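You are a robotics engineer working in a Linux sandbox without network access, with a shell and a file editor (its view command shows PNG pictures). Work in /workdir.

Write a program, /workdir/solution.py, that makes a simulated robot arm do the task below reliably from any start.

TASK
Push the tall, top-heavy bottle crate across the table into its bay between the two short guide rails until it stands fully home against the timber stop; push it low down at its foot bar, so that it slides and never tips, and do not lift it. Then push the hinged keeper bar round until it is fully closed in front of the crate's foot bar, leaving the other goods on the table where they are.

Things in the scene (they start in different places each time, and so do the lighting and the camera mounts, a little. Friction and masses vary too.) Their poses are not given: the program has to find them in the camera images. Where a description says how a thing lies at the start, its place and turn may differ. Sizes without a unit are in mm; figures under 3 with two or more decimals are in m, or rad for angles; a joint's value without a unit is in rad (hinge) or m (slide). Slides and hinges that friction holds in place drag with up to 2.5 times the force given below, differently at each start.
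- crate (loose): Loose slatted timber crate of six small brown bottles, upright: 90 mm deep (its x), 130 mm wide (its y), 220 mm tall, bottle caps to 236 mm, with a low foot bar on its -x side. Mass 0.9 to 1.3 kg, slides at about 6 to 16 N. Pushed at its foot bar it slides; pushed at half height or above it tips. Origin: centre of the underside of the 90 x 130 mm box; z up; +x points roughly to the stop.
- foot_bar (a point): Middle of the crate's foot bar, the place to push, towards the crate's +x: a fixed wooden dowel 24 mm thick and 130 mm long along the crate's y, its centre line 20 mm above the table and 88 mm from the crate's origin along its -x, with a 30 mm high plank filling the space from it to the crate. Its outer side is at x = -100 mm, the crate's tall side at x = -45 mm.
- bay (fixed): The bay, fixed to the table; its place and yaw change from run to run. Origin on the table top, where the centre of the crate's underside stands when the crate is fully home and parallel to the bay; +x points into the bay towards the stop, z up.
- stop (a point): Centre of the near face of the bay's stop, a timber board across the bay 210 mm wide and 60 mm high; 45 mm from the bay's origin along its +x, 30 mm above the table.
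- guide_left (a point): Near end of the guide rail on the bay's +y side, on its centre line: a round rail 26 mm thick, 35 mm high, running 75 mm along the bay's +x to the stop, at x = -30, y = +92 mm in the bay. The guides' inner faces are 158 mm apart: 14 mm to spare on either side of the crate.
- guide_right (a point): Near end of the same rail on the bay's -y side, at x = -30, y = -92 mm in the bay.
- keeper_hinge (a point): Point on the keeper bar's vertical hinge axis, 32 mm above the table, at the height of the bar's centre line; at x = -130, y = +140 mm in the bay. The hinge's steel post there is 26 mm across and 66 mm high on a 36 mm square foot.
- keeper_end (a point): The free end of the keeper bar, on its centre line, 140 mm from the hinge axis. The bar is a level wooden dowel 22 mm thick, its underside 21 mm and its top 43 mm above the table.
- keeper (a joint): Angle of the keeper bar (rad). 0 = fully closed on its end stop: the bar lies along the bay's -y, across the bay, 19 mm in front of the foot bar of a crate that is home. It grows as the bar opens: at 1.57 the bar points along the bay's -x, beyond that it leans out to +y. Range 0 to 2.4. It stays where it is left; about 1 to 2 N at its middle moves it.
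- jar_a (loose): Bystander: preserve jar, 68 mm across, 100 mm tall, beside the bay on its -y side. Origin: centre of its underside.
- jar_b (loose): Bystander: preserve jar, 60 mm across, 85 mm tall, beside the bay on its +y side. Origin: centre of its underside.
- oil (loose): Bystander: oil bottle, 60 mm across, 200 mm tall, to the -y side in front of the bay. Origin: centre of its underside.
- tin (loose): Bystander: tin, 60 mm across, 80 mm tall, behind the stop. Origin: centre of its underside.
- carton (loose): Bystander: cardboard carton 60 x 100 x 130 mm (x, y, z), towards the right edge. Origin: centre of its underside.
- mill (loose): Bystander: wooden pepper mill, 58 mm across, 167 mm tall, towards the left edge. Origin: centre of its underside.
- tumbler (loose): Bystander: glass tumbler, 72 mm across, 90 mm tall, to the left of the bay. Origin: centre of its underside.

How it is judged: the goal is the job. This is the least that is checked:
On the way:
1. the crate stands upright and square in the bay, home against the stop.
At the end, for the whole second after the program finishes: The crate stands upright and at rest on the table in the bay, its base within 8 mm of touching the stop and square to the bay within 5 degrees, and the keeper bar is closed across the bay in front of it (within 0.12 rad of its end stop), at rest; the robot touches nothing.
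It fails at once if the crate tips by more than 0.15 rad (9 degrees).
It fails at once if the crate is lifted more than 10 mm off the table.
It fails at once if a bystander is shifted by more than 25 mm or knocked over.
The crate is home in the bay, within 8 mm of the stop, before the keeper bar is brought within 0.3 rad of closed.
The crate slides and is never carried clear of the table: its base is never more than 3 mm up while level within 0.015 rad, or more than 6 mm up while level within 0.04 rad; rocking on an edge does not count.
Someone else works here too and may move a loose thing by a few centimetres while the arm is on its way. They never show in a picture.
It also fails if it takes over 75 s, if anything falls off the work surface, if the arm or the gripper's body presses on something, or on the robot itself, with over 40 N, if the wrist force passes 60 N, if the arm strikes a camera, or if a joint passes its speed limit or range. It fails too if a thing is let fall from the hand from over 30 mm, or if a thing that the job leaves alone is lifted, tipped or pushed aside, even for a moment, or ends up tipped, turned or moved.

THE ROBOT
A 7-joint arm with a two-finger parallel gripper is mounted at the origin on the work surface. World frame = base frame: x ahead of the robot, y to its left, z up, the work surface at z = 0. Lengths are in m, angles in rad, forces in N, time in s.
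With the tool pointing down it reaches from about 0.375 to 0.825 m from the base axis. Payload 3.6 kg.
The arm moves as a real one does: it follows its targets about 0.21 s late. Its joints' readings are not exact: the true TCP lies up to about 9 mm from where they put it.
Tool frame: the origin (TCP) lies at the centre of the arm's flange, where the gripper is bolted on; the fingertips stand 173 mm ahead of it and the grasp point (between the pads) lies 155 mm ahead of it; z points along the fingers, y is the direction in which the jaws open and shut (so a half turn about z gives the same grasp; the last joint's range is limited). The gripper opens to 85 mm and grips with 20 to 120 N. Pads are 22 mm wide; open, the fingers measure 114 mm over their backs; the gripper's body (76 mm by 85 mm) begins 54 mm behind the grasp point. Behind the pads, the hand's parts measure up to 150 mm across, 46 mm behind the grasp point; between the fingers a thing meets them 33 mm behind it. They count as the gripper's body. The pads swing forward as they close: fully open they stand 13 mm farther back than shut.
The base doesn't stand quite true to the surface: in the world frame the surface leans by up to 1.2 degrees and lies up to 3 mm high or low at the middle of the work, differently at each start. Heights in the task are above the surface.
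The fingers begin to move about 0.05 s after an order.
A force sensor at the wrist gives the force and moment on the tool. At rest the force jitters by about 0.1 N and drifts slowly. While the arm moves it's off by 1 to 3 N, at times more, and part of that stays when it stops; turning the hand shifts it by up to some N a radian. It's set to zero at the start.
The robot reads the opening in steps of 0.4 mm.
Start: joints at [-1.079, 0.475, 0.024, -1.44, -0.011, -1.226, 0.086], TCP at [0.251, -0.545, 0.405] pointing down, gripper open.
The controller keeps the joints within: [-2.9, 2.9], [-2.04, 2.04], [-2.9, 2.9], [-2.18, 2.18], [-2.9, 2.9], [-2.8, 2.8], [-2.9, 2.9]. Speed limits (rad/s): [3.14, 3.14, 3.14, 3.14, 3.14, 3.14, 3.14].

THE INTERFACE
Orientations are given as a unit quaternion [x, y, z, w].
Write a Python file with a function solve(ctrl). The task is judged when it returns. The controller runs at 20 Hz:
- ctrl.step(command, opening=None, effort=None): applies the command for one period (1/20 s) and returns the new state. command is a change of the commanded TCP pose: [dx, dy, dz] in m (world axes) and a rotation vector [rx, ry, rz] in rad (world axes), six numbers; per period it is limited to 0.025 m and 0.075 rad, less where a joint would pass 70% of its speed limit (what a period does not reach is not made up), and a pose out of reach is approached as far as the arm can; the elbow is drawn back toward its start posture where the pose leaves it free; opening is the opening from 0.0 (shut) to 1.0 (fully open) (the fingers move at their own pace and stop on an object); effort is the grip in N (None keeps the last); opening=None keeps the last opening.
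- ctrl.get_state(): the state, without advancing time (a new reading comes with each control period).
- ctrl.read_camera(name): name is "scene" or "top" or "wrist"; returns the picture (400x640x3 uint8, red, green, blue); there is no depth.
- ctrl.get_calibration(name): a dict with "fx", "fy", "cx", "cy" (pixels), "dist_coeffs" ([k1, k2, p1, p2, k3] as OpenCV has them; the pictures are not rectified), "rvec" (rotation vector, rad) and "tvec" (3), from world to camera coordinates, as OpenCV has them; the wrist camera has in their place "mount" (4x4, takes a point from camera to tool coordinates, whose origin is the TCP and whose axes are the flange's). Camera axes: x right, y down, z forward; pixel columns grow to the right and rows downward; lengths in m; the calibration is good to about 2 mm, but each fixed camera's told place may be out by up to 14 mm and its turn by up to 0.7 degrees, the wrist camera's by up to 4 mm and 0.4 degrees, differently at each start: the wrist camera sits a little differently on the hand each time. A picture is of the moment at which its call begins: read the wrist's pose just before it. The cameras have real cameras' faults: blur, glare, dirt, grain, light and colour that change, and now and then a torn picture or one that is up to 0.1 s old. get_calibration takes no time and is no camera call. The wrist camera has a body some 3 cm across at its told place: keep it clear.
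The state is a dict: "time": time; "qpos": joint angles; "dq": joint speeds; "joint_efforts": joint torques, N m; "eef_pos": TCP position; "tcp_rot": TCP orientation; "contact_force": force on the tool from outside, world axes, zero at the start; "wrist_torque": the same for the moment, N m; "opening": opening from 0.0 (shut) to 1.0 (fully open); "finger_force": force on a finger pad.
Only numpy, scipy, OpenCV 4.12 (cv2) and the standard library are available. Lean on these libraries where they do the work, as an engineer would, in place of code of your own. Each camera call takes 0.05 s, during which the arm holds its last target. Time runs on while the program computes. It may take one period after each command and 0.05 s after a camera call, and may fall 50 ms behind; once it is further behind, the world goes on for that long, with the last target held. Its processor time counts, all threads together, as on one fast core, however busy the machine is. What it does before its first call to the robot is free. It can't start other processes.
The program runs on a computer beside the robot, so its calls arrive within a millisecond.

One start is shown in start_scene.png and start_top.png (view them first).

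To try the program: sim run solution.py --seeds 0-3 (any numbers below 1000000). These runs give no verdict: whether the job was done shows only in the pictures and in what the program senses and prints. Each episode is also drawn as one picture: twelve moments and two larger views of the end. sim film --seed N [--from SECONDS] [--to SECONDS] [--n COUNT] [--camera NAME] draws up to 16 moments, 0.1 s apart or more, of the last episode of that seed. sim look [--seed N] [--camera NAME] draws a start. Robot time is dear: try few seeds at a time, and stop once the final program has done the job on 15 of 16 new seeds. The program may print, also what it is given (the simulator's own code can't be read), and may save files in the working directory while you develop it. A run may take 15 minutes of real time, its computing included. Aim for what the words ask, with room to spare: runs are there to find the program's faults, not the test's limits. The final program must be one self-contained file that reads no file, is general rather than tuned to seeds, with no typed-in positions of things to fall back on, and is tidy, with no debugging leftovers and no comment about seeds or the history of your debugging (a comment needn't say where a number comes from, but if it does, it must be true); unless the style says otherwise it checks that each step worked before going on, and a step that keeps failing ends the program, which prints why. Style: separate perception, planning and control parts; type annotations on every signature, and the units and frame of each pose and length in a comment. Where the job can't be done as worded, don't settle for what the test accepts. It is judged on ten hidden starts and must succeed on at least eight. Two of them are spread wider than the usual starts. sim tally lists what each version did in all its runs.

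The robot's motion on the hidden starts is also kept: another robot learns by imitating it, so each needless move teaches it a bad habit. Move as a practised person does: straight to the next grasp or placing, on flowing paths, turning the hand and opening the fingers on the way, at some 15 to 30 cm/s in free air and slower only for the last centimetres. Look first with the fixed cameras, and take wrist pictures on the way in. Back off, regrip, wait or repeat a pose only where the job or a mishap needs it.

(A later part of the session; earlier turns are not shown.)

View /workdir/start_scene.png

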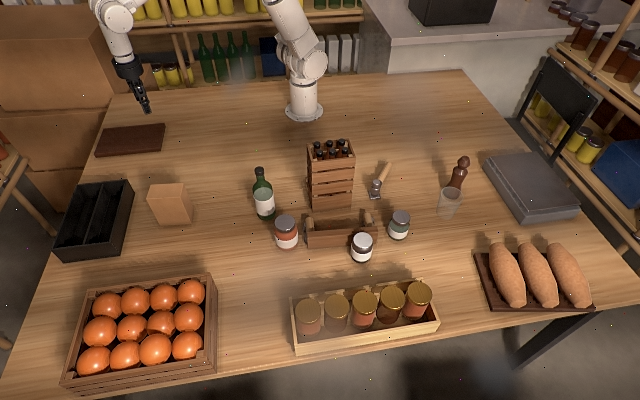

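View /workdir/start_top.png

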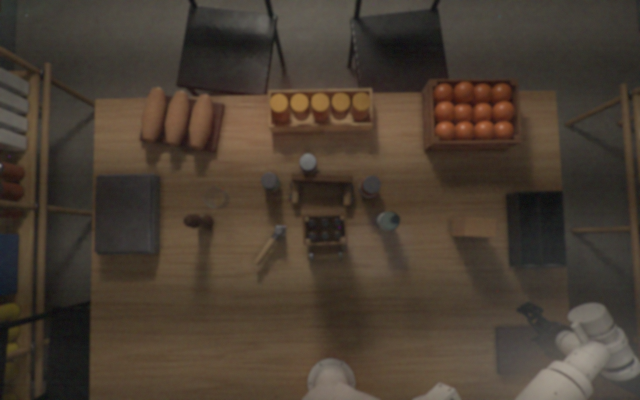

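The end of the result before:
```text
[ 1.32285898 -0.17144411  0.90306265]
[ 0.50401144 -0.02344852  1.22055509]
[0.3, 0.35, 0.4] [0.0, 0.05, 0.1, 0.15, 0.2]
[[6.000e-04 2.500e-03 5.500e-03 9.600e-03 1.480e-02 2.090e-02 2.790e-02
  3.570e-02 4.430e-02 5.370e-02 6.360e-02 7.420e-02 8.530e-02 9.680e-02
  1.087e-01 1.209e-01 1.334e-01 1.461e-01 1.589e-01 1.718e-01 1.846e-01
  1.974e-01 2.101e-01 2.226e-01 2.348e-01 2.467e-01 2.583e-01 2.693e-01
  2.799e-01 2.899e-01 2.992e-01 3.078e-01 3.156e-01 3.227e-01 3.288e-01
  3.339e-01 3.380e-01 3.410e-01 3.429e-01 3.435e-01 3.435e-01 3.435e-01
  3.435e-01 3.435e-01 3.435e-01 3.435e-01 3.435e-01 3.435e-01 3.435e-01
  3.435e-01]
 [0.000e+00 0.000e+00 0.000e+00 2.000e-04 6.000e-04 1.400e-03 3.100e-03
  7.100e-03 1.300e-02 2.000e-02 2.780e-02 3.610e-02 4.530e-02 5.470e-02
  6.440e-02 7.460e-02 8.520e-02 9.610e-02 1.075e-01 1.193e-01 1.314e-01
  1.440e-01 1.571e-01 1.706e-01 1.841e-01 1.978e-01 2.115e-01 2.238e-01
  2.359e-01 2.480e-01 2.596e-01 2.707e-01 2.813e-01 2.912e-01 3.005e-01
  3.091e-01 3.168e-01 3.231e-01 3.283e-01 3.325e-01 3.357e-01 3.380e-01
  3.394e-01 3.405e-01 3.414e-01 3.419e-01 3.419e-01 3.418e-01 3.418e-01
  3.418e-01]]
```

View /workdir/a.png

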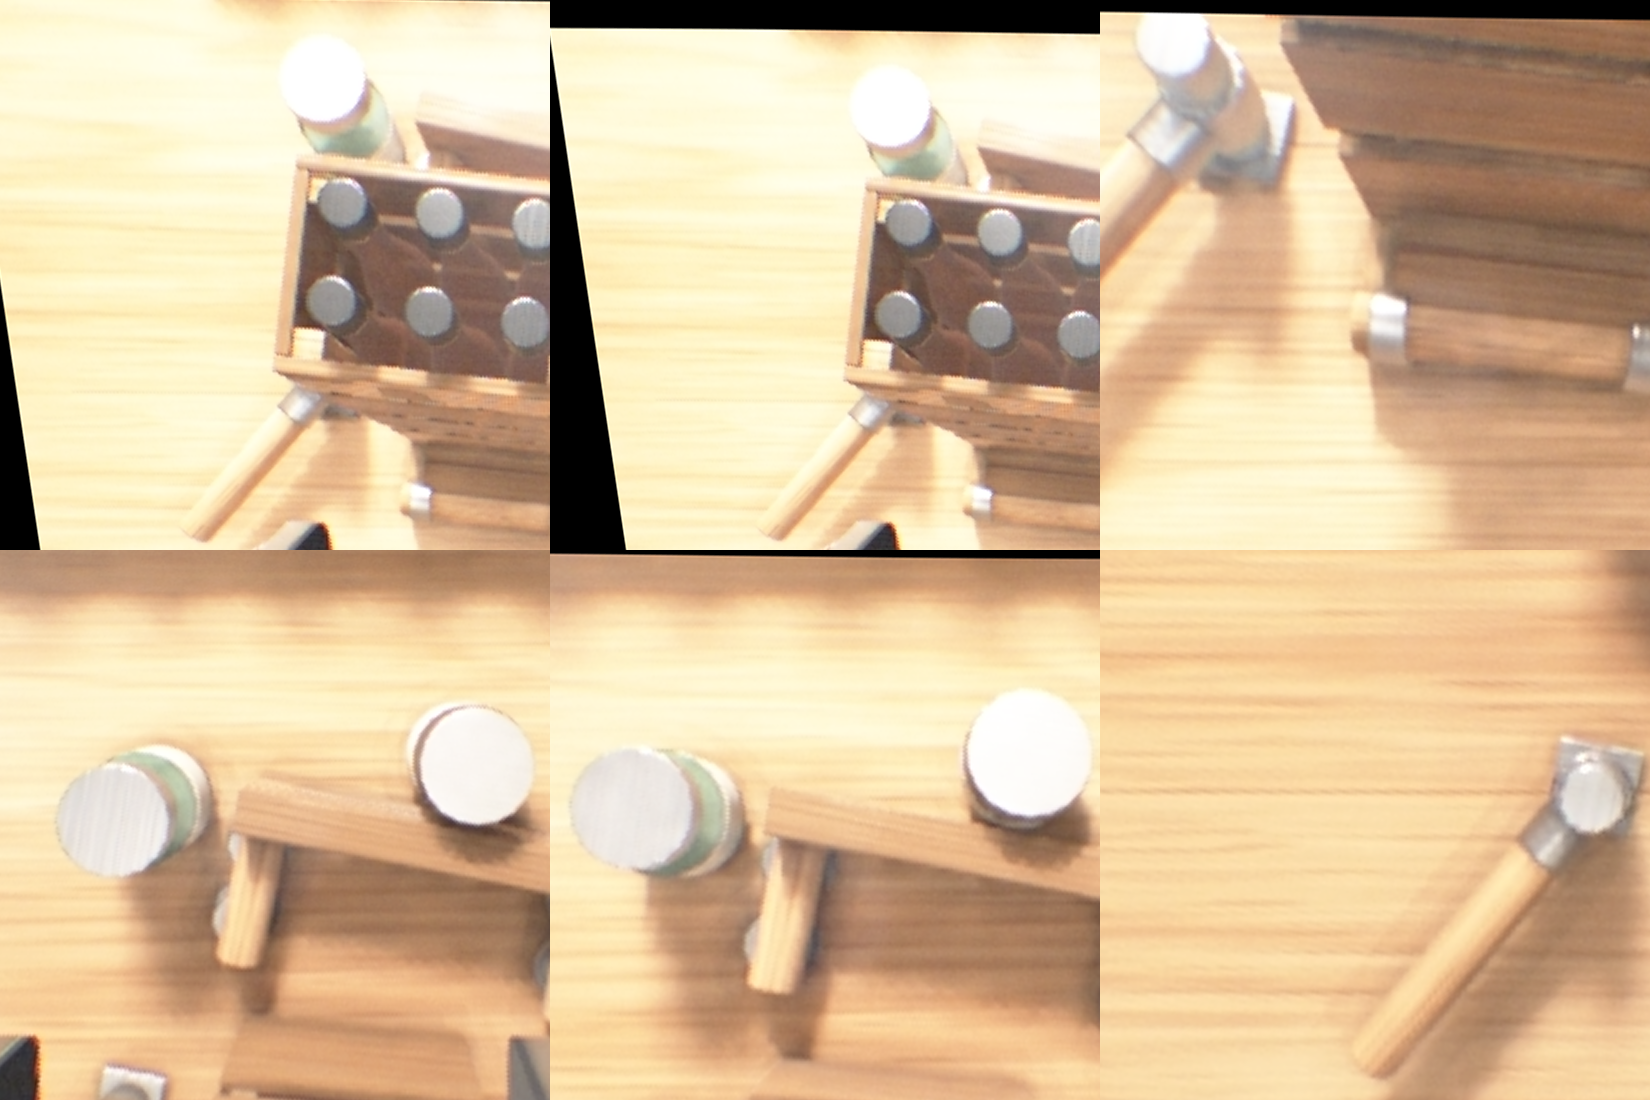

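```bash
cd /workdir; cat > perc.py <<'E'
from __future__ import annotations

from collections.abc import Callable, Iterator, Sequence
from dataclasses import dataclass
from typing import Any

import cv2
import numpy as np
from scipy.spatial.transform import Rotation

Array = np.ndarray

# ======================================================================================
# Geometry
# ======================================================================================

# Crate frame, m.
CRATE_HALF_DEPTH, CRATE_HALF_WIDTH, CRATE_HEIGHT = 0.045, 0.065, 0.220
FOOT_BAR_X, FOOT_BAR_Z, FOOT_BAR_RADIUS = -0.088, 0.020, 0.012
# Bay frame, m.
RAIL_START_X, RAIL_Y, RAIL_RADIUS = -0.030, 0.092, 0.013
HINGE = np.array([-0.130, 0.140])
KEEPER_Z, KEEPER_LENGTH, KEEPER_RADIUS = 0.032, 0.140, 0.011

EX, EY, EZ = np.eye(3)


def transform(rotvec: Sequence[float], shift: Sequence[float]) -> Array:
    """4x4 transform from a rotation vector (rad) and a translation (m)."""
    matrix = np.eye(4)
    matrix[:3, :3] = cv2.Rodrigues(np.asarray(rotvec, float))[0]
    matrix[:3, 3] = shift
    return matrix


def apply(matrix: Array, points: Array) -> Array:
    """Points (..., 3; m) taken through a 4x4 transform."""
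    return points @ matrix[:3, :3].T + matrix[:3, 3]


def turn(vector: Sequence[float], angle: float) -> Array:
    """A plane vector turned by an angle (rad)."""
    cos, sin = np.cos(angle), np.sin(angle)
    return np.array([cos * vector[0] - sin * vector[1], sin * vector[0] + cos * vector[1]])


def compose(frame: Array, local: Sequence[float]) -> Array:
    """A plane pose (x, y in m, yaw in rad) given in `frame`, expressed in that frame's parent."""
    return frame + np.r_[turn(local, frame[2]), local[2]]


def relative(frame: Array, pose: Array) -> Array:
    """A plane pose (x, y in m, yaw in rad) expressed in `frame`; both share a parent frame."""
    return np.r_[turn(pose - frame, -frame[2]), pose[2] - frame[2]]


# ======================================================================================
# Perception: edge models
# ======================================================================================

# What lies to the left of an edge, seen from outside: anything, shadow or colourless metal.
ANY, DARK, GREY = 0, 1, 2


@dataclass
class Edges:
    """Short straight pieces of a thing's outline, in the thing's own frame (m)."""

    middle: Array  # (n, 3)
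    half: Array  # (n, 3) from the middle to the piece's end
    facing: Array  # (n, 3) outward normal of the surface it lies on, or zero
    radius: Array  # (n,) not zero: the piece is a cylinder's axis and stands for its silhouette
    kind: Array  # (n,) ANY, DARK or GREY

    def __add__(self, other: Edges) -> Edges:
        return Edges(*map(np.concatenate, zip(vars(self).values(), vars(other).values())))

    def __getitem__(self, chosen: Array) -> Edges:
        return Edges(*(column[chosen] for column in vars(self).values()))


def join(parts: Sequence[Edges]) -> Edges:
    return sum(parts[1:], parts[0])


def line(start: Sequence[float], end: Sequence[float], kind: int = ANY,
         facing: Sequence[float] = (0.0, 0.0, 0.0), radius: float = 0.0) -> Edges:
    """A straight edge between two points (m, thing's frame), cut into pieces."""
    span = np.subtract(end, start)
    count = max(1, round(float(np.linalg.norm(span)) / 0.026))
    middle = start + np.outer((np.arange(count) + 0.5) / count, span)
    return Edges(middle, np.tile(span / (2 * count), (count, 1)), np.tile(facing, (count, 1)),
                 np.full(count, radius), np.full(count, kind))


def rod(start: Sequence[float], end: Sequence[float], radius: float, kind: int = ANY) -> Edges:
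    """Both silhouettes of a cylinder (m, thing's frame)."""
    return line(start, end, kind, radius=radius) + line(end, start, kind, radius=radius)


def ring(centre: Sequence[float], axis: Array, radius: float, kind: int = ANY,
         on_rod: bool = True, count: int = 8) -> Edges:
    """A circle (m, thing's frame): round a rod, its kind on the `axis` side, or a disc's rim."""
    first = np.roll(np.abs(axis), 1)
    angle = 2 * np.pi * np.arange(count) / count
    outward = np.outer(np.cos(angle), first) + np.outer(np.sin(angle), np.cross(axis, first))
    return Edges(centre + radius * outward, np.cross(axis, outward) * radius * 0.35,
                 outward * on_rod, np.zeros(count), np.full(count, kind))


def rectangle(low: Sequence[float], high: Sequence[float], z: float, kind: int = ANY) -> Edges:
    """A level rectangle between two corners at height z (m, thing's frame)."""
    corners = [(low[0], low[1], z), (high[0], low[1], z), (high[0], high[1], z), (low[0], high[1], z)]
    return join([line(corners[i - 1], corners[i], kind) for i in range(4)])


def block(box: Array) -> Edges:
    """The twelve edges of a box given by its low and high corner (m, thing's frame)."""
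    low, high = box
    uprights = [line((x, y, low[2]), (x, y, high[2])) for x in box[:, 0] for y in box[:, 1]]
    return join([rectangle(low, high, low[2]), rectangle(low, high, high[2]), *uprights])


# Low and high corners of the solids that hide edges, each in its thing's frame (m).
CRATE_BOX = np.array([[-CRATE_HALF_DEPTH, -CRATE_HALF_WIDTH, 0.0],
                      [CRATE_HALF_DEPTH, CRATE_HALF_WIDTH, CRATE_HEIGHT]])
PLANK_BOX = np.array([[FOOT_BAR_X - 0.008, -0.060, 0.0], [-0.040, 0.060, 0.028]])
STOP_BOX = np.array([[CRATE_HALF_DEPTH, -0.105, 0.0], [0.069, 0.105, 0.060]])
POST_BOX = np.array([[*(HINGE - 0.011), 0.0], [*(HINGE + 0.011), 0.066]])
SOLIDS = (("crate", CRATE_BOX), ("crate", PLANK_BOX), ("bay", STOP_BOX), ("bay", POST_BOX))


def crate_edges() -> Edges:
    x, y, top = CRATE_BOX[1]
    parts = [block(CRATE_BOX)]
    for side in (-1, 1):
        inner_x, inner_y = side * (x - 0.006), side * (y - 0.006)
        parts += [line((inner_x, -side * 0.045, top), (inner_x, side * 0.045, top), DARK),
                  line((side * 0.026, inner_y, top), (-side * 0.026, inner_y, top), DARK)]
        parts += [ring((side * 0.019, cap_y, 0.236), EZ, 0.010, GREY, on_rod=False, count=6)
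                  for cap_y in (-0.038, 0.0, 0.038)]
        parts += [ring((FOOT_BAR_X, side * 0.045, FOOT_BAR_Z), side * EY, 0.0125, GREY, count=12),
                  ring((FOOT_BAR_X, side * 0.058, FOOT_BAR_Z), -side * EY, 0.0125, GREY, count=12),
                  ring((FOOT_BAR_X, side * y, FOOT_BAR_Z), EY, FOOT_BAR_RADIUS),
                  rod((FOOT_BAR_X, side * 0.045, FOOT_BAR_Z),
                      (FOOT_BAR_X, side * 0.058, FOOT_BAR_Z), 0.0125, GREY)]
    parts.append(rod((FOOT_BAR_X, -0.044, FOOT_BAR_Z), (FOOT_BAR_X, 0.044, FOOT_BAR_Z), FOOT_BAR_RADIUS))
    return join(parts)


def bay_edges() -> Edges:
    parts = [block(STOP_BOX),
             rectangle(HINGE - 0.018, HINGE + 0.018, 0.003, GREY),
             rod((*HINGE, 0.010), (*HINGE, 0.064), 0.013, GREY),
             ring((*HINGE, 0.066), EZ, 0.013, on_rod=False)]
    for y in (-RAIL_Y, RAIL_Y):
        parts += [rod((RAIL_START_X, y, 0.022), (CRATE_HALF_DEPTH, y, 0.022), RAIL_RADIUS),
                  ring((RAIL_START_X, y, 0.022), EX, RAIL_RADIUS)]
    return join(parts)


def keeper_edges() -> Edges:
    """Keeper frame: origin on the table under the hinge, the bar along -y."""
    return join([rod((0.0, -0.036, KEEPER_Z), (0.0, -KEEPER_LENGTH, KEEPER_Z), KEEPER_RADIUS),
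                 rod((0.0, -0.016, KEEPER_Z), (0.0, -0.034, KEEPER_Z), 0.012, GREY),
                 ring((0.0, -0.034, KEEPER_Z), EY, 0.012, GREY),
                 ring((0.0, -KEEPER_LENGTH, KEEPER_Z), EY, KEEPER_RADIUS)])


MODELS = {"crate": crate_edges(), "bay": bay_edges(), "keeper": keeper_edges()}

# ======================================================================================
# Perception: pictures and the estimated quantities
# ======================================================================================

# Layout of the estimate. Its world frame is the one the arm's own readings give near the crate.
CRATE = slice(0, 3)  # x, y (m), yaw (rad) on the table
BAY = slice(3, 6)  # x, y (m), yaw (rad) on the table
KEEPER = 6  # hinge angle (rad)
TABLE = slice(7, 10)  # lean about world x and y (rad), height at TABLE_PIVOT (m)
# Error of each camera's told pose: rotation vector (rad) and shift (m), camera frame.
CAMERA_ERROR = {"scene": slice(10, 16), "top": slice(16, 22), "wrist": slice(22, 28)}
ARM_ERROR = slice(28, 34)  # the same for the arm's reading in one wrist picture
AGE = 34  # how old that picture is (s)
SIZE = 35
TABLE_PIVOT = np.array([0.6, 0.0, 0.0])  # middle of the arm's reach; m, world

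# Where the open hand covers the wrist picture (pixels).
HAND_OUTLINE = np.array([(0, 330), (60, 315), (135, 255), (180, 255), (180, 325), (150, 368),
                         (315, 368), (372, 330), (372, 255), (420, 255), (475, 320), (545, 325),
                         (600, 400), (0, 400)], np.int32)


class Picture:
    """One camera picture with its told calibration."""

    def __init__(self, name: str, image: Array, calibration: dict[str, Any],
                 tool: Array | None = None, tool_rate: Array | None = None) -> None:
        """`tool`: 4x4 tool-to-world; `tool_rate`: its twist (rad/s, m/s) in the tool frame."""
        self.name, self.calibration = name, calibration
        self.tool, self.tool_rate = tool, tool_rate
        logarithm = cv2.LUT(image, np.log(np.arange(256, dtype=np.float32) + 12))
        # Channel 0 is brightness, channel 1 rises from wood to grey; both ignore exposure.
        features = cv2.transform(logarithm, np.float32([[0.3, 0.4, 0.3], [-1.5, 0.0, 1.5]]))
        self.features = cv2.GaussianBlur(features, (0, 0), 1.3 if name == "wrist" else 0.7)
        self.clear = np.zeros(image.shape[:2], np.uint8)
        self.clear[4:-4, 4:-4] = 1
        if name == "wrist":
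            cv2.fillPoly(self.clear, [HAND_OUTLINE], 0)

    def from_world(self, values: Array) -> Array:
        """4x4 world-to-camera transform, corrected by the estimate `values`."""
        error = values[CAMERA_ERROR[self.name]]
        if self.tool is None:
            told = transform(self.calibration["rvec"], self.calibration["tvec"])
        else:
            error = error + values[ARM_ERROR]
            back = -values[AGE] * self.tool_rate
            told = np.linalg.inv(self.tool @ transform(back[:3], back[3:]) @ self.calibration["mount"])
        return transform(error[:3], error[3:]) @ told

    def pixels(self, points: Array) -> Array:
        """Pixels (..., 2) of points (..., 3) in the camera frame (m)."""
        k1, k2, p1, p2, k3 = self.calibration["dist_coeffs"]
        depth = np.maximum(points[..., 2], 1e-3)
        x, y = points[..., 0] / depth, points[..., 1] / depth
        r2 = np.minimum(x * x + y * y, 1.5)
        radial = 1 + r2 * (k1 + r2 * (k2 + r2 * k3))
        u = x * radial + 2 * p1 * x * y + p2 * (r2 + 2 * x * x)
        v = y * radial + 2 * p2 * x * y + p1 * (r2 + 2 * y * y)
        return np.stack([self.calibration["fx"] * u + self.calibration["cx"],
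                         self.calibration["fy"] * v + self.calibration["cy"]], axis=-1)

    def shows(self, pixels: Array) -> Array:
        """Whether each pixel lies in the picture and clear of the hand."""
        height, width = self.clear.shape
        return self.clear[np.clip(pixels[..., 1], 0, height - 1).astype(int),
                          np.clip(pixels[..., 0], 0, width - 1).astype(int)] > 0


def table_to_world(values: Array) -> Array:
    """4x4 transform from the table frame (z = 0 on its surface) to the world."""
    lean_x, lean_y, height = values[TABLE]
    matrix = transform((lean_x, lean_y, 0.0), TABLE_PIVOT + height * EZ)
    matrix[:3, 3] -= matrix[:3, :3] @ TABLE_PIVOT
    return matrix


def thing_to_world(thing: str, values: Array) -> Array:
    """4x4 transform from a thing's frame to the world."""
    pose = values[CRATE] if thing == "crate" else values[BAY]
    if thing == "keeper":
        pose = compose(pose, (*HINGE, -values[KEEPER]))
    return table_to_world(values) @ transform(pose[2] * EZ, (pose[0], pose[1], 0.0))


def behind(box: Array, points: Array, eye: Array) -> Array:
    """Whether a box hides each point from the eye; all in the box's frame (m)."""
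    rays = eye - points
    rays[np.abs(rays) < 1e-9] = 1e-9
    crossings = (box[:, None] + np.array([0.0005, -0.0005])[:, None, None] - points) / rays
    enter, leave = crossings.min(axis=0).max(axis=1), crossings.max(axis=0).min(axis=1)
    return (enter < leave) & (leave > 0)


@dataclass
class Outline:
    """The pieces of a thing's edges that a picture should show."""

    points: Array  # (n, 3) m, thing's frame
    kind: Array  # (n,)
    pixels: Array  # (n, 2)
    along: Array  # (n, 2) from a piece's middle to its end, pixels
    normal: Array  # (n, 2) unit vector to the piece's left


def outline(picture: Picture, thing: str, values: Array) -> Outline:
    """What the picture should show of a thing, given the estimate `values`."""
    edges = MODELS[thing]
    to_world = thing_to_world(thing, values)
    to_camera = picture.from_world(values) @ to_world
    eye = np.linalg.inv(to_camera)[:3, 3]
    sight = eye - edges.middle
    sight /= np.linalg.norm(sight, axis=1, keepdims=True)
    aside = np.cross(edges.half, sight)
    points = edges.middle + aside * (edges.radius / (np.linalg.norm(aside, axis=1) + 1e-12))[:, None]
    seen = ~edges.facing.any(axis=1) | (np.sum(edges.facing * sight, axis=1) > 0.3)
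    for owner, box in SOLIDS:
        to_owner = np.linalg.inv(thing_to_world(owner, values)) @ to_world
        seen &= ~behind(box, apply(to_owner, points), apply(to_owner, eye))
    pixels = picture.pixels(apply(to_camera, points))
    along = picture.pixels(apply(to_camera, points + edges.half)) - pixels
    length = np.linalg.norm(along, axis=1)
    seen &= picture.shows(pixels) & (length > 0.7)
    normal = along[seen, ::-1] * (1, -1) / length[seen, None]
    return Outline(points[seen], edges.kind[seen], pixels[seen], along[seen], normal)


def project(picture: Picture, thing: str, points: Array, values: Array) -> Array:
    """Pixels of points (m, thing's frame) under the estimate `values`."""
    return picture.pixels(apply(picture.from_world(values) @ thing_to_world(thing, values), points))


def edge_strength(slope: Array, kind: Array | int) -> Array:
    """How much a slope of both feature channels (..., 2; per pixel) is like an edge: 0 to 1."""
    brightness, greyness = slope[..., 0], slope[..., 1]
    size = np.where(kind == DARK, -brightness,
                    np.where(kind == GREY, greyness, np.hypot(brightness, greyness)))
    return size / (np.abs(size) + 0.06)


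def search(picture: Picture, thing: str, values: Array, reach: Sequence[float],
           step: float, turns: Array) -> tuple[Array, float]:
    """Try a thing at every shift within `reach` (m, table x and y) and every turn (rad).

    Returns the estimate with the thing at its best pose, and the score of that pose.
    """
    angle = {"crate": CRATE.stop - 1, "bay": BAY.stop - 1, "keeper": KEEPER}[thing]
    place = CRATE.start if thing == "crate" else BAY.start
    axes = [step * np.arange(-round(span / step), round(span / step) + 1) for span in reach]
    shifts = np.stack(np.meshgrid(*axes), axis=-1).reshape(-1, 2).astype(np.float32)
    smooth = cv2.GaussianBlur(picture.features, (0, 0), 2.0 if picture.name == "wrist" else 0.7)
    gradients = [cv2.Sobel(smooth, cv2.CV_32F, dx, 1 - dx, scale=1 / 8) for dx in (1, 0)]
    gradient = cv2.merge(gradients)
    gradient[picture.clear == 0] = 0
    best, best_score = values, -1.0
    for change in turns:
        trial = values.copy()
        trial[angle] += change
        seen = outline(picture, thing, trial)
        if len(seen.points) < 6:
            continue
        rates = np.stack([project(picture, thing, seen.points, trial + 1e-3 * np.eye(SIZE)[place + i])
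                          - seen.pixels for i in range(2)], axis=-1) / 1e-3
        u, v = (np.float32(seen.pixels[:, i, None]) + np.float32(rates[:, i]) @ shifts.T for i in range(2))
        found = cv2.remap(gradient, u, v, cv2.INTER_LINEAR)
        normal = np.float32(seen.normal)[:, None]
        slope = found[..., :2] * normal[..., :1] + found[..., 2:] * normal[..., 1:]
        drift = found[..., :2] * normal[..., 1:] - found[..., 2:] * normal[..., :1]
        scores = (edge_strength(slope, seen.kind[:, None])
                  - 0.5 * edge_strength(drift, ANY)).mean(axis=0)
        if scores.max() > best_score:
            trial[place:place + 2] += shifts[scores.argmax()]
            best, best_score = trial, float(scores.max())
    return best, best_score


@dataclass
class Sighting:
    """Edge pieces of one thing, matched in one picture."""

    picture: Picture
    thing: str
    points: Array  # (n, 3) m, thing's frame
    pixels: Array  # (n, 2) where each was found
    normal: Array  # (n, 2)
    weight: Array  # (n,) 0 to 1

    def errors(self, values: Array) -> Array:
        """Distance (pixels) of each predicted piece from where it was found."""
        predicted = project(self.picture, self.thing, self.points, values)
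        return np.sum((predicted - self.pixels) * self.normal, axis=1)


def match(picture: Picture, thing: str, values: Array, radius: float) -> Sighting:
    """Snap each predicted edge piece to the strongest edge within `radius` (pixels) of it."""
    seen = outline(picture, thing, values)
    if not len(seen.points):
        return Sighting(picture, thing, seen.points, seen.pixels, seen.normal, np.zeros(0))
    offsets = np.arange(-radius - 1.0, radius + 1.01, 0.25)
    grid = np.float32(seen.pixels[:, None, None]
                      + np.linspace(-0.8, 0.8, 5)[:, None, None] * seen.along[:, None, None]
                      + offsets[:, None] * seen.normal[:, None, None])
    samples = cv2.remap(picture.features, grid.reshape(-1, len(offsets), 2), None, cv2.INTER_CUBIC,
                        borderMode=cv2.BORDER_REPLICATE)
    profile = samples.reshape(-1, 5, len(offsets), 2).mean(axis=1)
    strength = edge_strength(profile[:, 4:] - profile[:, :-4], seen.kind[:, None])
    offsets = offsets[2:-2]
    inner = strength[:, 1:-1]
    peaks = inner * ((inner >= strength[:, :-2]) & (inner > strength[:, 2:]) & (inner > 0.15))
    chosen = (peaks * np.exp(-0.5 * (offsets[1:-1] / radius) ** 2)).argmax(axis=1)
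    weight = peaks[np.arange(len(chosen)), chosen]
    return Sighting(picture, thing, seen.points,
                    seen.pixels + offsets[1:-1][chosen, None] * seen.normal, seen.normal, weight)


PIXEL_NOISE = {"scene": 0.6, "top": 0.7, "wrist": 1.3}  # scatter of a matched edge piece, pixels


def adjust(sightings: Sequence[Sighting], start: Array, prior: Array,
           covariance: Array) -> tuple[Array, Array]:
    """Robust Gauss-Newton fit of the estimate to sightings and a prior; returns mean, covariance."""
    nudges = 1e-5 * np.eye(SIZE)
    errors = np.concatenate([sighting.errors(start) for sighting in sightings])
    jacobian = np.zeros((len(errors), SIZE))
    row = 0
    for sighting in sightings:
        rows = slice(row, row + len(sighting.points))
        row = rows.stop
        columns = np.r_[CRATE if sighting.thing == "crate" else np.r_[BAY, KEEPER], TABLE,
                        CAMERA_ERROR[sighting.picture.name], AGE]
        for column in columns:
            jacobian[rows, column] = (sighting.errors(start + nudges[column]) - errors[rows]) / 1e-5
    jacobian[:, ARM_ERROR] = jacobian[:, CAMERA_ERROR["wrist"]]
    noise = np.concatenate([np.full(len(s.points), PIXEL_NOISE[s.picture.name]) for s in sightings])
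    trust = np.concatenate([sighting.weight for sighting in sightings]) / noise ** 2
    prior_information = np.linalg.inv(covariance)
    weight = trust
    for _ in range(6):
        information = prior_information + jacobian.T @ (weight[:, None] * jacobian)
        change = np.linalg.solve(information, prior_information @ (prior - start) - jacobian.T @ (weight * errors))
        weight = trust / (1 + ((errors + jacobian @ change) / noise) ** 2)
    return start + change, np.linalg.inv(information)


def first_covariance() -> Array:
    spread = np.zeros(SIZE)
    spread[CRATE] = spread[BAY] = spread[KEEPER] = 1.0
    spread[TABLE] = 0.012, 0.012, 0.005
    spread[CAMERA_ERROR["scene"]] = spread[CAMERA_ERROR["top"]] = [0.007] * 3 + [0.008] * 3
    spread[CAMERA_ERROR["wrist"]] = [0.005] * 3 + [0.002] * 3
    spread[ARM_ERROR] = [0.003] * 3 + [0.001] * 3
    spread[AGE] = 0.04
    return np.diag(spread ** 2)
E
cat > dev.py <<'E'
import pickle,time,cv2,numpy as np
from perc import *
import perc
np.set_printoptions(precision=3,suppress=True,linewidth=170)
cv2.setNumThreads(1)
def pic(L,e):
    n,s,im=e
    T=None
    if n=='wrist':
        T=transform(Rotation.from_quat(s['tcp_rot']).as_rotvec(),s['eef_pos'])
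    p=Picture(n,im,L['cal'][n],T,np.zeros(6)); p.im=im; return p
def draw(p,v,z=3,box=None,things=MODELS):
    im=cv2.resize(p.im,None,fx=z,fy=z,interpolation=cv2.INTER_CUBIC); al=[]
    for t in things:
        o=outline(p,t,v); al.append(o.pixels)
        for c,a,k in zip(o.pixels,o.along,o.kind):
            f=lambda q:tuple(int(x) for x in ((q+.5)*z-.5)*16)
            cv2.line(im,f(c-a*.6),f(c+a*.6),[(0,255,0),(255,0,255),(0,160,255)][k],1,cv2.LINE_AA,4)
    if box:
        al=np.vstack(al);c=(al.min(0)+al.max(0))/2*z
        im=cv2.getRectSubPix(im,box,tuple(map(float,c)))
    return im
def survey(top,scene):
    v=np.zeros(SIZE); v[CRATE]=.56,0,0; v[BAY]=2,0,0; v[KEEPER]=2
    v,a=search(top,'crate',v,(.16,.22),.006,np.arange(-.6,.61,.12))
    v[BAY]=compose(v[CRATE],(.15,0,0))
    v,b=search(top,'bay',v,(.10,.12),.005,np.arange(-.48,.49,.06))
    out=[];sc=[a,b];vs=[]
    for p in (top,scene):
        w=v
        for t in('crate','bay'):
            w,s=search(p,t,w,(.012,.012) if p is top else (.045,.036),.003,np.arange(-.08,.081,.04)); sc.append(s)
        w[KEEPER]=0
        w,s=search(p,'keeper',w,(.002,.002),.002,np.arange(1.2,2.5,.03)); sc.append(s)
        out+=[match(p,t,w,2) for t in MODELS]; vs.append(w)
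    print('   top',vs[0][:7],'scene-top',vs[1][:7]-vs[0][:7],np.array(sc))
    pr=vs[0];C0=first_covariance()
    v,C=adjust(out,pr,pr,C0);v,C=adjust(out,v,pr,C0)
    for r in (2,1.5):
        v,C=adjust([match(p,t,v,r) for p in(top,scene) for t in MODELS],v,pr,C0)
    return v,C
if __name__=='__main__':
    A=[];B=[]
    for i in range(17):
        L=pickle.load(open(f'f/{i}.pkl','rb'));t=time.process_time()
        sc,tp=pic(L,L['img'][0]),pic(L,L['img'][1])
        v,C=survey(tp,sc);print(i,v[:10],'rel',relative(v[BAY],v[CRATE]),round(time.process_time()-t,2))
        A.append(draw(sc,v,3,(420,420)));B.append(draw(tp,v,3,(420,420)))
    for n,T in(('b',A),('c',B)):cv2.imwrite(n+'.png',np.vstack([np.hstack(T[j:j+4]) for j in range(0,16,4)])[...,::-1])
E
export OPENBLAS_NUM_THREADS=1; python3 dev.py
```

View /workdir/b.png

View /workdir/c.png

```text
   top [ 0.542 -0.033 -0.12   0.644 -0.07  -0.22   2.13 ] scene-top [-0.021  0.     0.04  -0.018  0.002  0.04  -0.18 ] [0.384 0.377 0.4   0.387 0.296 0.357 0.419 0.416]
0 [ 0.536 -0.03  -0.109  0.637 -0.067 -0.2    1.905  0.012  0.005  0.   ] rel [-0.107  0.016  0.091] 0.77
   top [0.545 0.003 0.12  0.666 0.031 0.18  2.07 ] scene-top [ 0.027 -0.015  0.     0.024 -0.017  0.     0.   ] [0.396 0.391 0.444 0.388 0.338 0.416 0.465 0.481]
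1 [ 0.545 -0.003  0.145  0.672  0.024  0.18   2.069  0.006  0.017 -0.007] rel [-0.129 -0.004 -0.035] 0.74
   top [ 0.542 -0.03  -0.4    0.655 -0.055 -0.18   1.95 ] scene-top [-0.009  0.006  0.08  -0.008  0.007  0.04  -0.06 ] [0.447 0.398 0.453 0.416 0.371 0.355 0.441 0.42 ]
2 [ 0.533 -0.024 -0.339  0.646 -0.052 -0.166  1.866  0.017 -0.004 -0.002] rel [-0.116  0.008 -0.173] 0.65
   top [ 0.509 -0.027 -0.08   0.645 -0.023  0.02   2.19 ] scene-top [ 0.015  0.009 -0.12   0.006  0.013  0.    -0.21 ] [0.408 0.411 0.453 0.421 0.377 0.253 0.415 0.257]
3 [ 0.509 -0.024 -0.104  0.645 -0.016  0.023  1.963 -0.003 -0.017 -0.004] rel [-0.136 -0.005 -0.127] 0.67
   top [ 0.572 -0.066 -0.32   0.686 -0.082 -0.18   2.19 ] scene-top [-0.015 -0.003  0.    -0.009 -0.005  0.    -0.06 ] [0.386 0.391 0.435 0.404 0.346 0.354 0.425 0.37 ]
4 [ 0.574 -0.068 -0.295  0.69  -0.083 -0.175  2.196 -0.002  0.006 -0.002] rel [-0.116 -0.005 -0.12 ] 0.94
   top [ 0.515  0.075 -0.28   0.649  0.067 -0.1    1.89 ] scene-top [ 0.003 -0.009  0.     0.    -0.004  0.04   0.06 ] [0.368 0.391 0.402 0.403 0.402 0.379 0.46  0.364]
5 [ 0.506  0.077 -0.275  0.643  0.071 -0.092  1.877  0.012  0.004 -0.007] rel [-0.137 -0.006 -0.183] 0.98
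   top [ 0.521  0.021 -0.12   0.617  0.013 -0.06   2.04 ] scene-top [ 0.006 -0.003  0.04   0.004 -0.001  0.    -0.24 ] [0.409 0.371 0.435 0.397 0.371 0.357 0.409 0.339]
6 [ 0.52   0.023 -0.109  0.617  0.015 -0.039  1.935 -0.001 -0.004 -0.002] rel [-0.097  0.004 -0.07 ] 0.72
   top [ 0.521  0.105  0.     0.65   0.08  -0.12   2.16 ] scene-top [-0.006  0.015  0.04  -0.012  0.011  0.    -0.15 ] [0.427 0.375 0.465 0.38  0.339 0.415 0.428 0.446]
7 [ 0.517  0.114  0.02   0.641  0.086 -0.107  2.014  0.012 -0.012 -0.004] rel [-0.126  0.015  0.127] 0.7
   top [0.56  0.105 0.04  0.666 0.123 0.12  1.98 ] scene-top [ 0.027  0.     0.04   0.024 -0.002  0.    -0.24 ] [0.425 0.397 0.452 0.4   0.357 0.389 0.415 0.444]
8 [ 0.565  0.108  0.06   0.67   0.126  0.11   1.866 -0.011  0.004 -0.004] rel [-0.106 -0.006 -0.049] 1.0
   top [ 0.596 -0.033  0.28   0.709 -0.042  0.12   1.95 ] scene-top [-0.009 -0.003  0.    -0.02   0.     0.     0.   ] [0.334 0.389 0.372 0.394 0.356 0.381 0.486 0.363]
9 [ 0.584 -0.032  0.272  0.695 -0.036  0.112  1.904 -0.008  0.005 -0.005] rel [-0.109  0.016  0.16 ] 0.94
   top [ 0.551 -0.039 -0.04   0.668 -0.039 -0.12   2.1  ] scene-top [ 0.009  0.009  0.04   0.007  0.008 -0.04  -0.27 ] [0.426 0.41  0.468 0.408 0.349 0.392 0.447 0.358]
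10 [ 0.549 -0.033 -0.002  0.669 -0.034 -0.145  1.896  0.01   0.013 -0.004] rel [-0.119 -0.016  0.144] 0.99
   top [ 0.512  0.069 -0.32   0.64   0.023 -0.18   2.1  ] scene-top [ 0.018 -0.018  0.     0.009 -0.015  0.     0.   ] [0.329 0.387 0.351 0.395 0.339 0.385 0.455 0.333]
11 [ 0.51   0.065 -0.338  0.638  0.023 -0.186  2.051 -0.003  0.    -0.006] rel [-0.134  0.018 -0.152] 0.96
   top [ 0.527  0.129 -0.32   0.656  0.123 -0.12   2.28 ] scene-top [ 0.027 -0.012  0.04   0.014 -0.017  0.     0.   ] [0.418 0.421 0.437 0.425 0.355 0.33  0.372 0.344]
12 [ 0.525  0.128 -0.284  0.651  0.123 -0.135  2.216 -0.005 -0.01  -0.007] rel [-0.126 -0.011 -0.149] 1.07
   top [ 0.548  0.09  -0.28   0.685  0.061 -0.08   2.25 ] scene-top [-0.009 -0.015  0.    -0.016 -0.011  0.    -0.06 ] [0.366 0.365 0.407 0.38  0.314 0.387 0.437 0.327]
13 [ 0.533  0.084 -0.303  0.668  0.054 -0.1    2.222  0.003  0.013 -0.003] rel [-0.138  0.017 -0.203] 0.9
   top [ 0.566 -0.03   0.28   0.682 -0.018  0.14   1.98 ] scene-top [ 0.003 -0.006 -0.04  -0.003 -0.003  0.     0.03 ] [0.362 0.397 0.362 0.409 0.373 0.348 0.45  0.481]
14 [ 0.563 -0.033  0.24   0.677 -0.017  0.146  2.024 -0.002 -0.007 -0.003] rel [-0.115  0.002  0.094] 1.0
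   top [ 0.551  0.144 -0.28   0.671  0.142 -0.18   2.07 ] scene-top [ 0.009  0.     0.    -0.003 -0.002  0.     0.03 ] [0.432 0.42  0.45  0.44  0.342 0.379 0.449 0.336]
15 [ 0.543  0.149 -0.256  0.661  0.142 -0.184  2.07   0.017  0.005 -0.005] rel [-0.118 -0.015 -0.072] 1.05
   top [ 0.515 -0.012  0.08   0.629 -0.006 -0.06   1.95 ] scene-top [ 0.03   0.015  0.     0.024  0.021  0.    -0.09 ] [0.401 0.418 0.435 0.419 0.379 0.337 0.382 0.385]
16 [ 0.516 -0.001  0.08   0.632  0.012 -0.063  1.873 -0.007  0.004 -0.006] rel [-0.116 -0.02   0.142] 1.02
```

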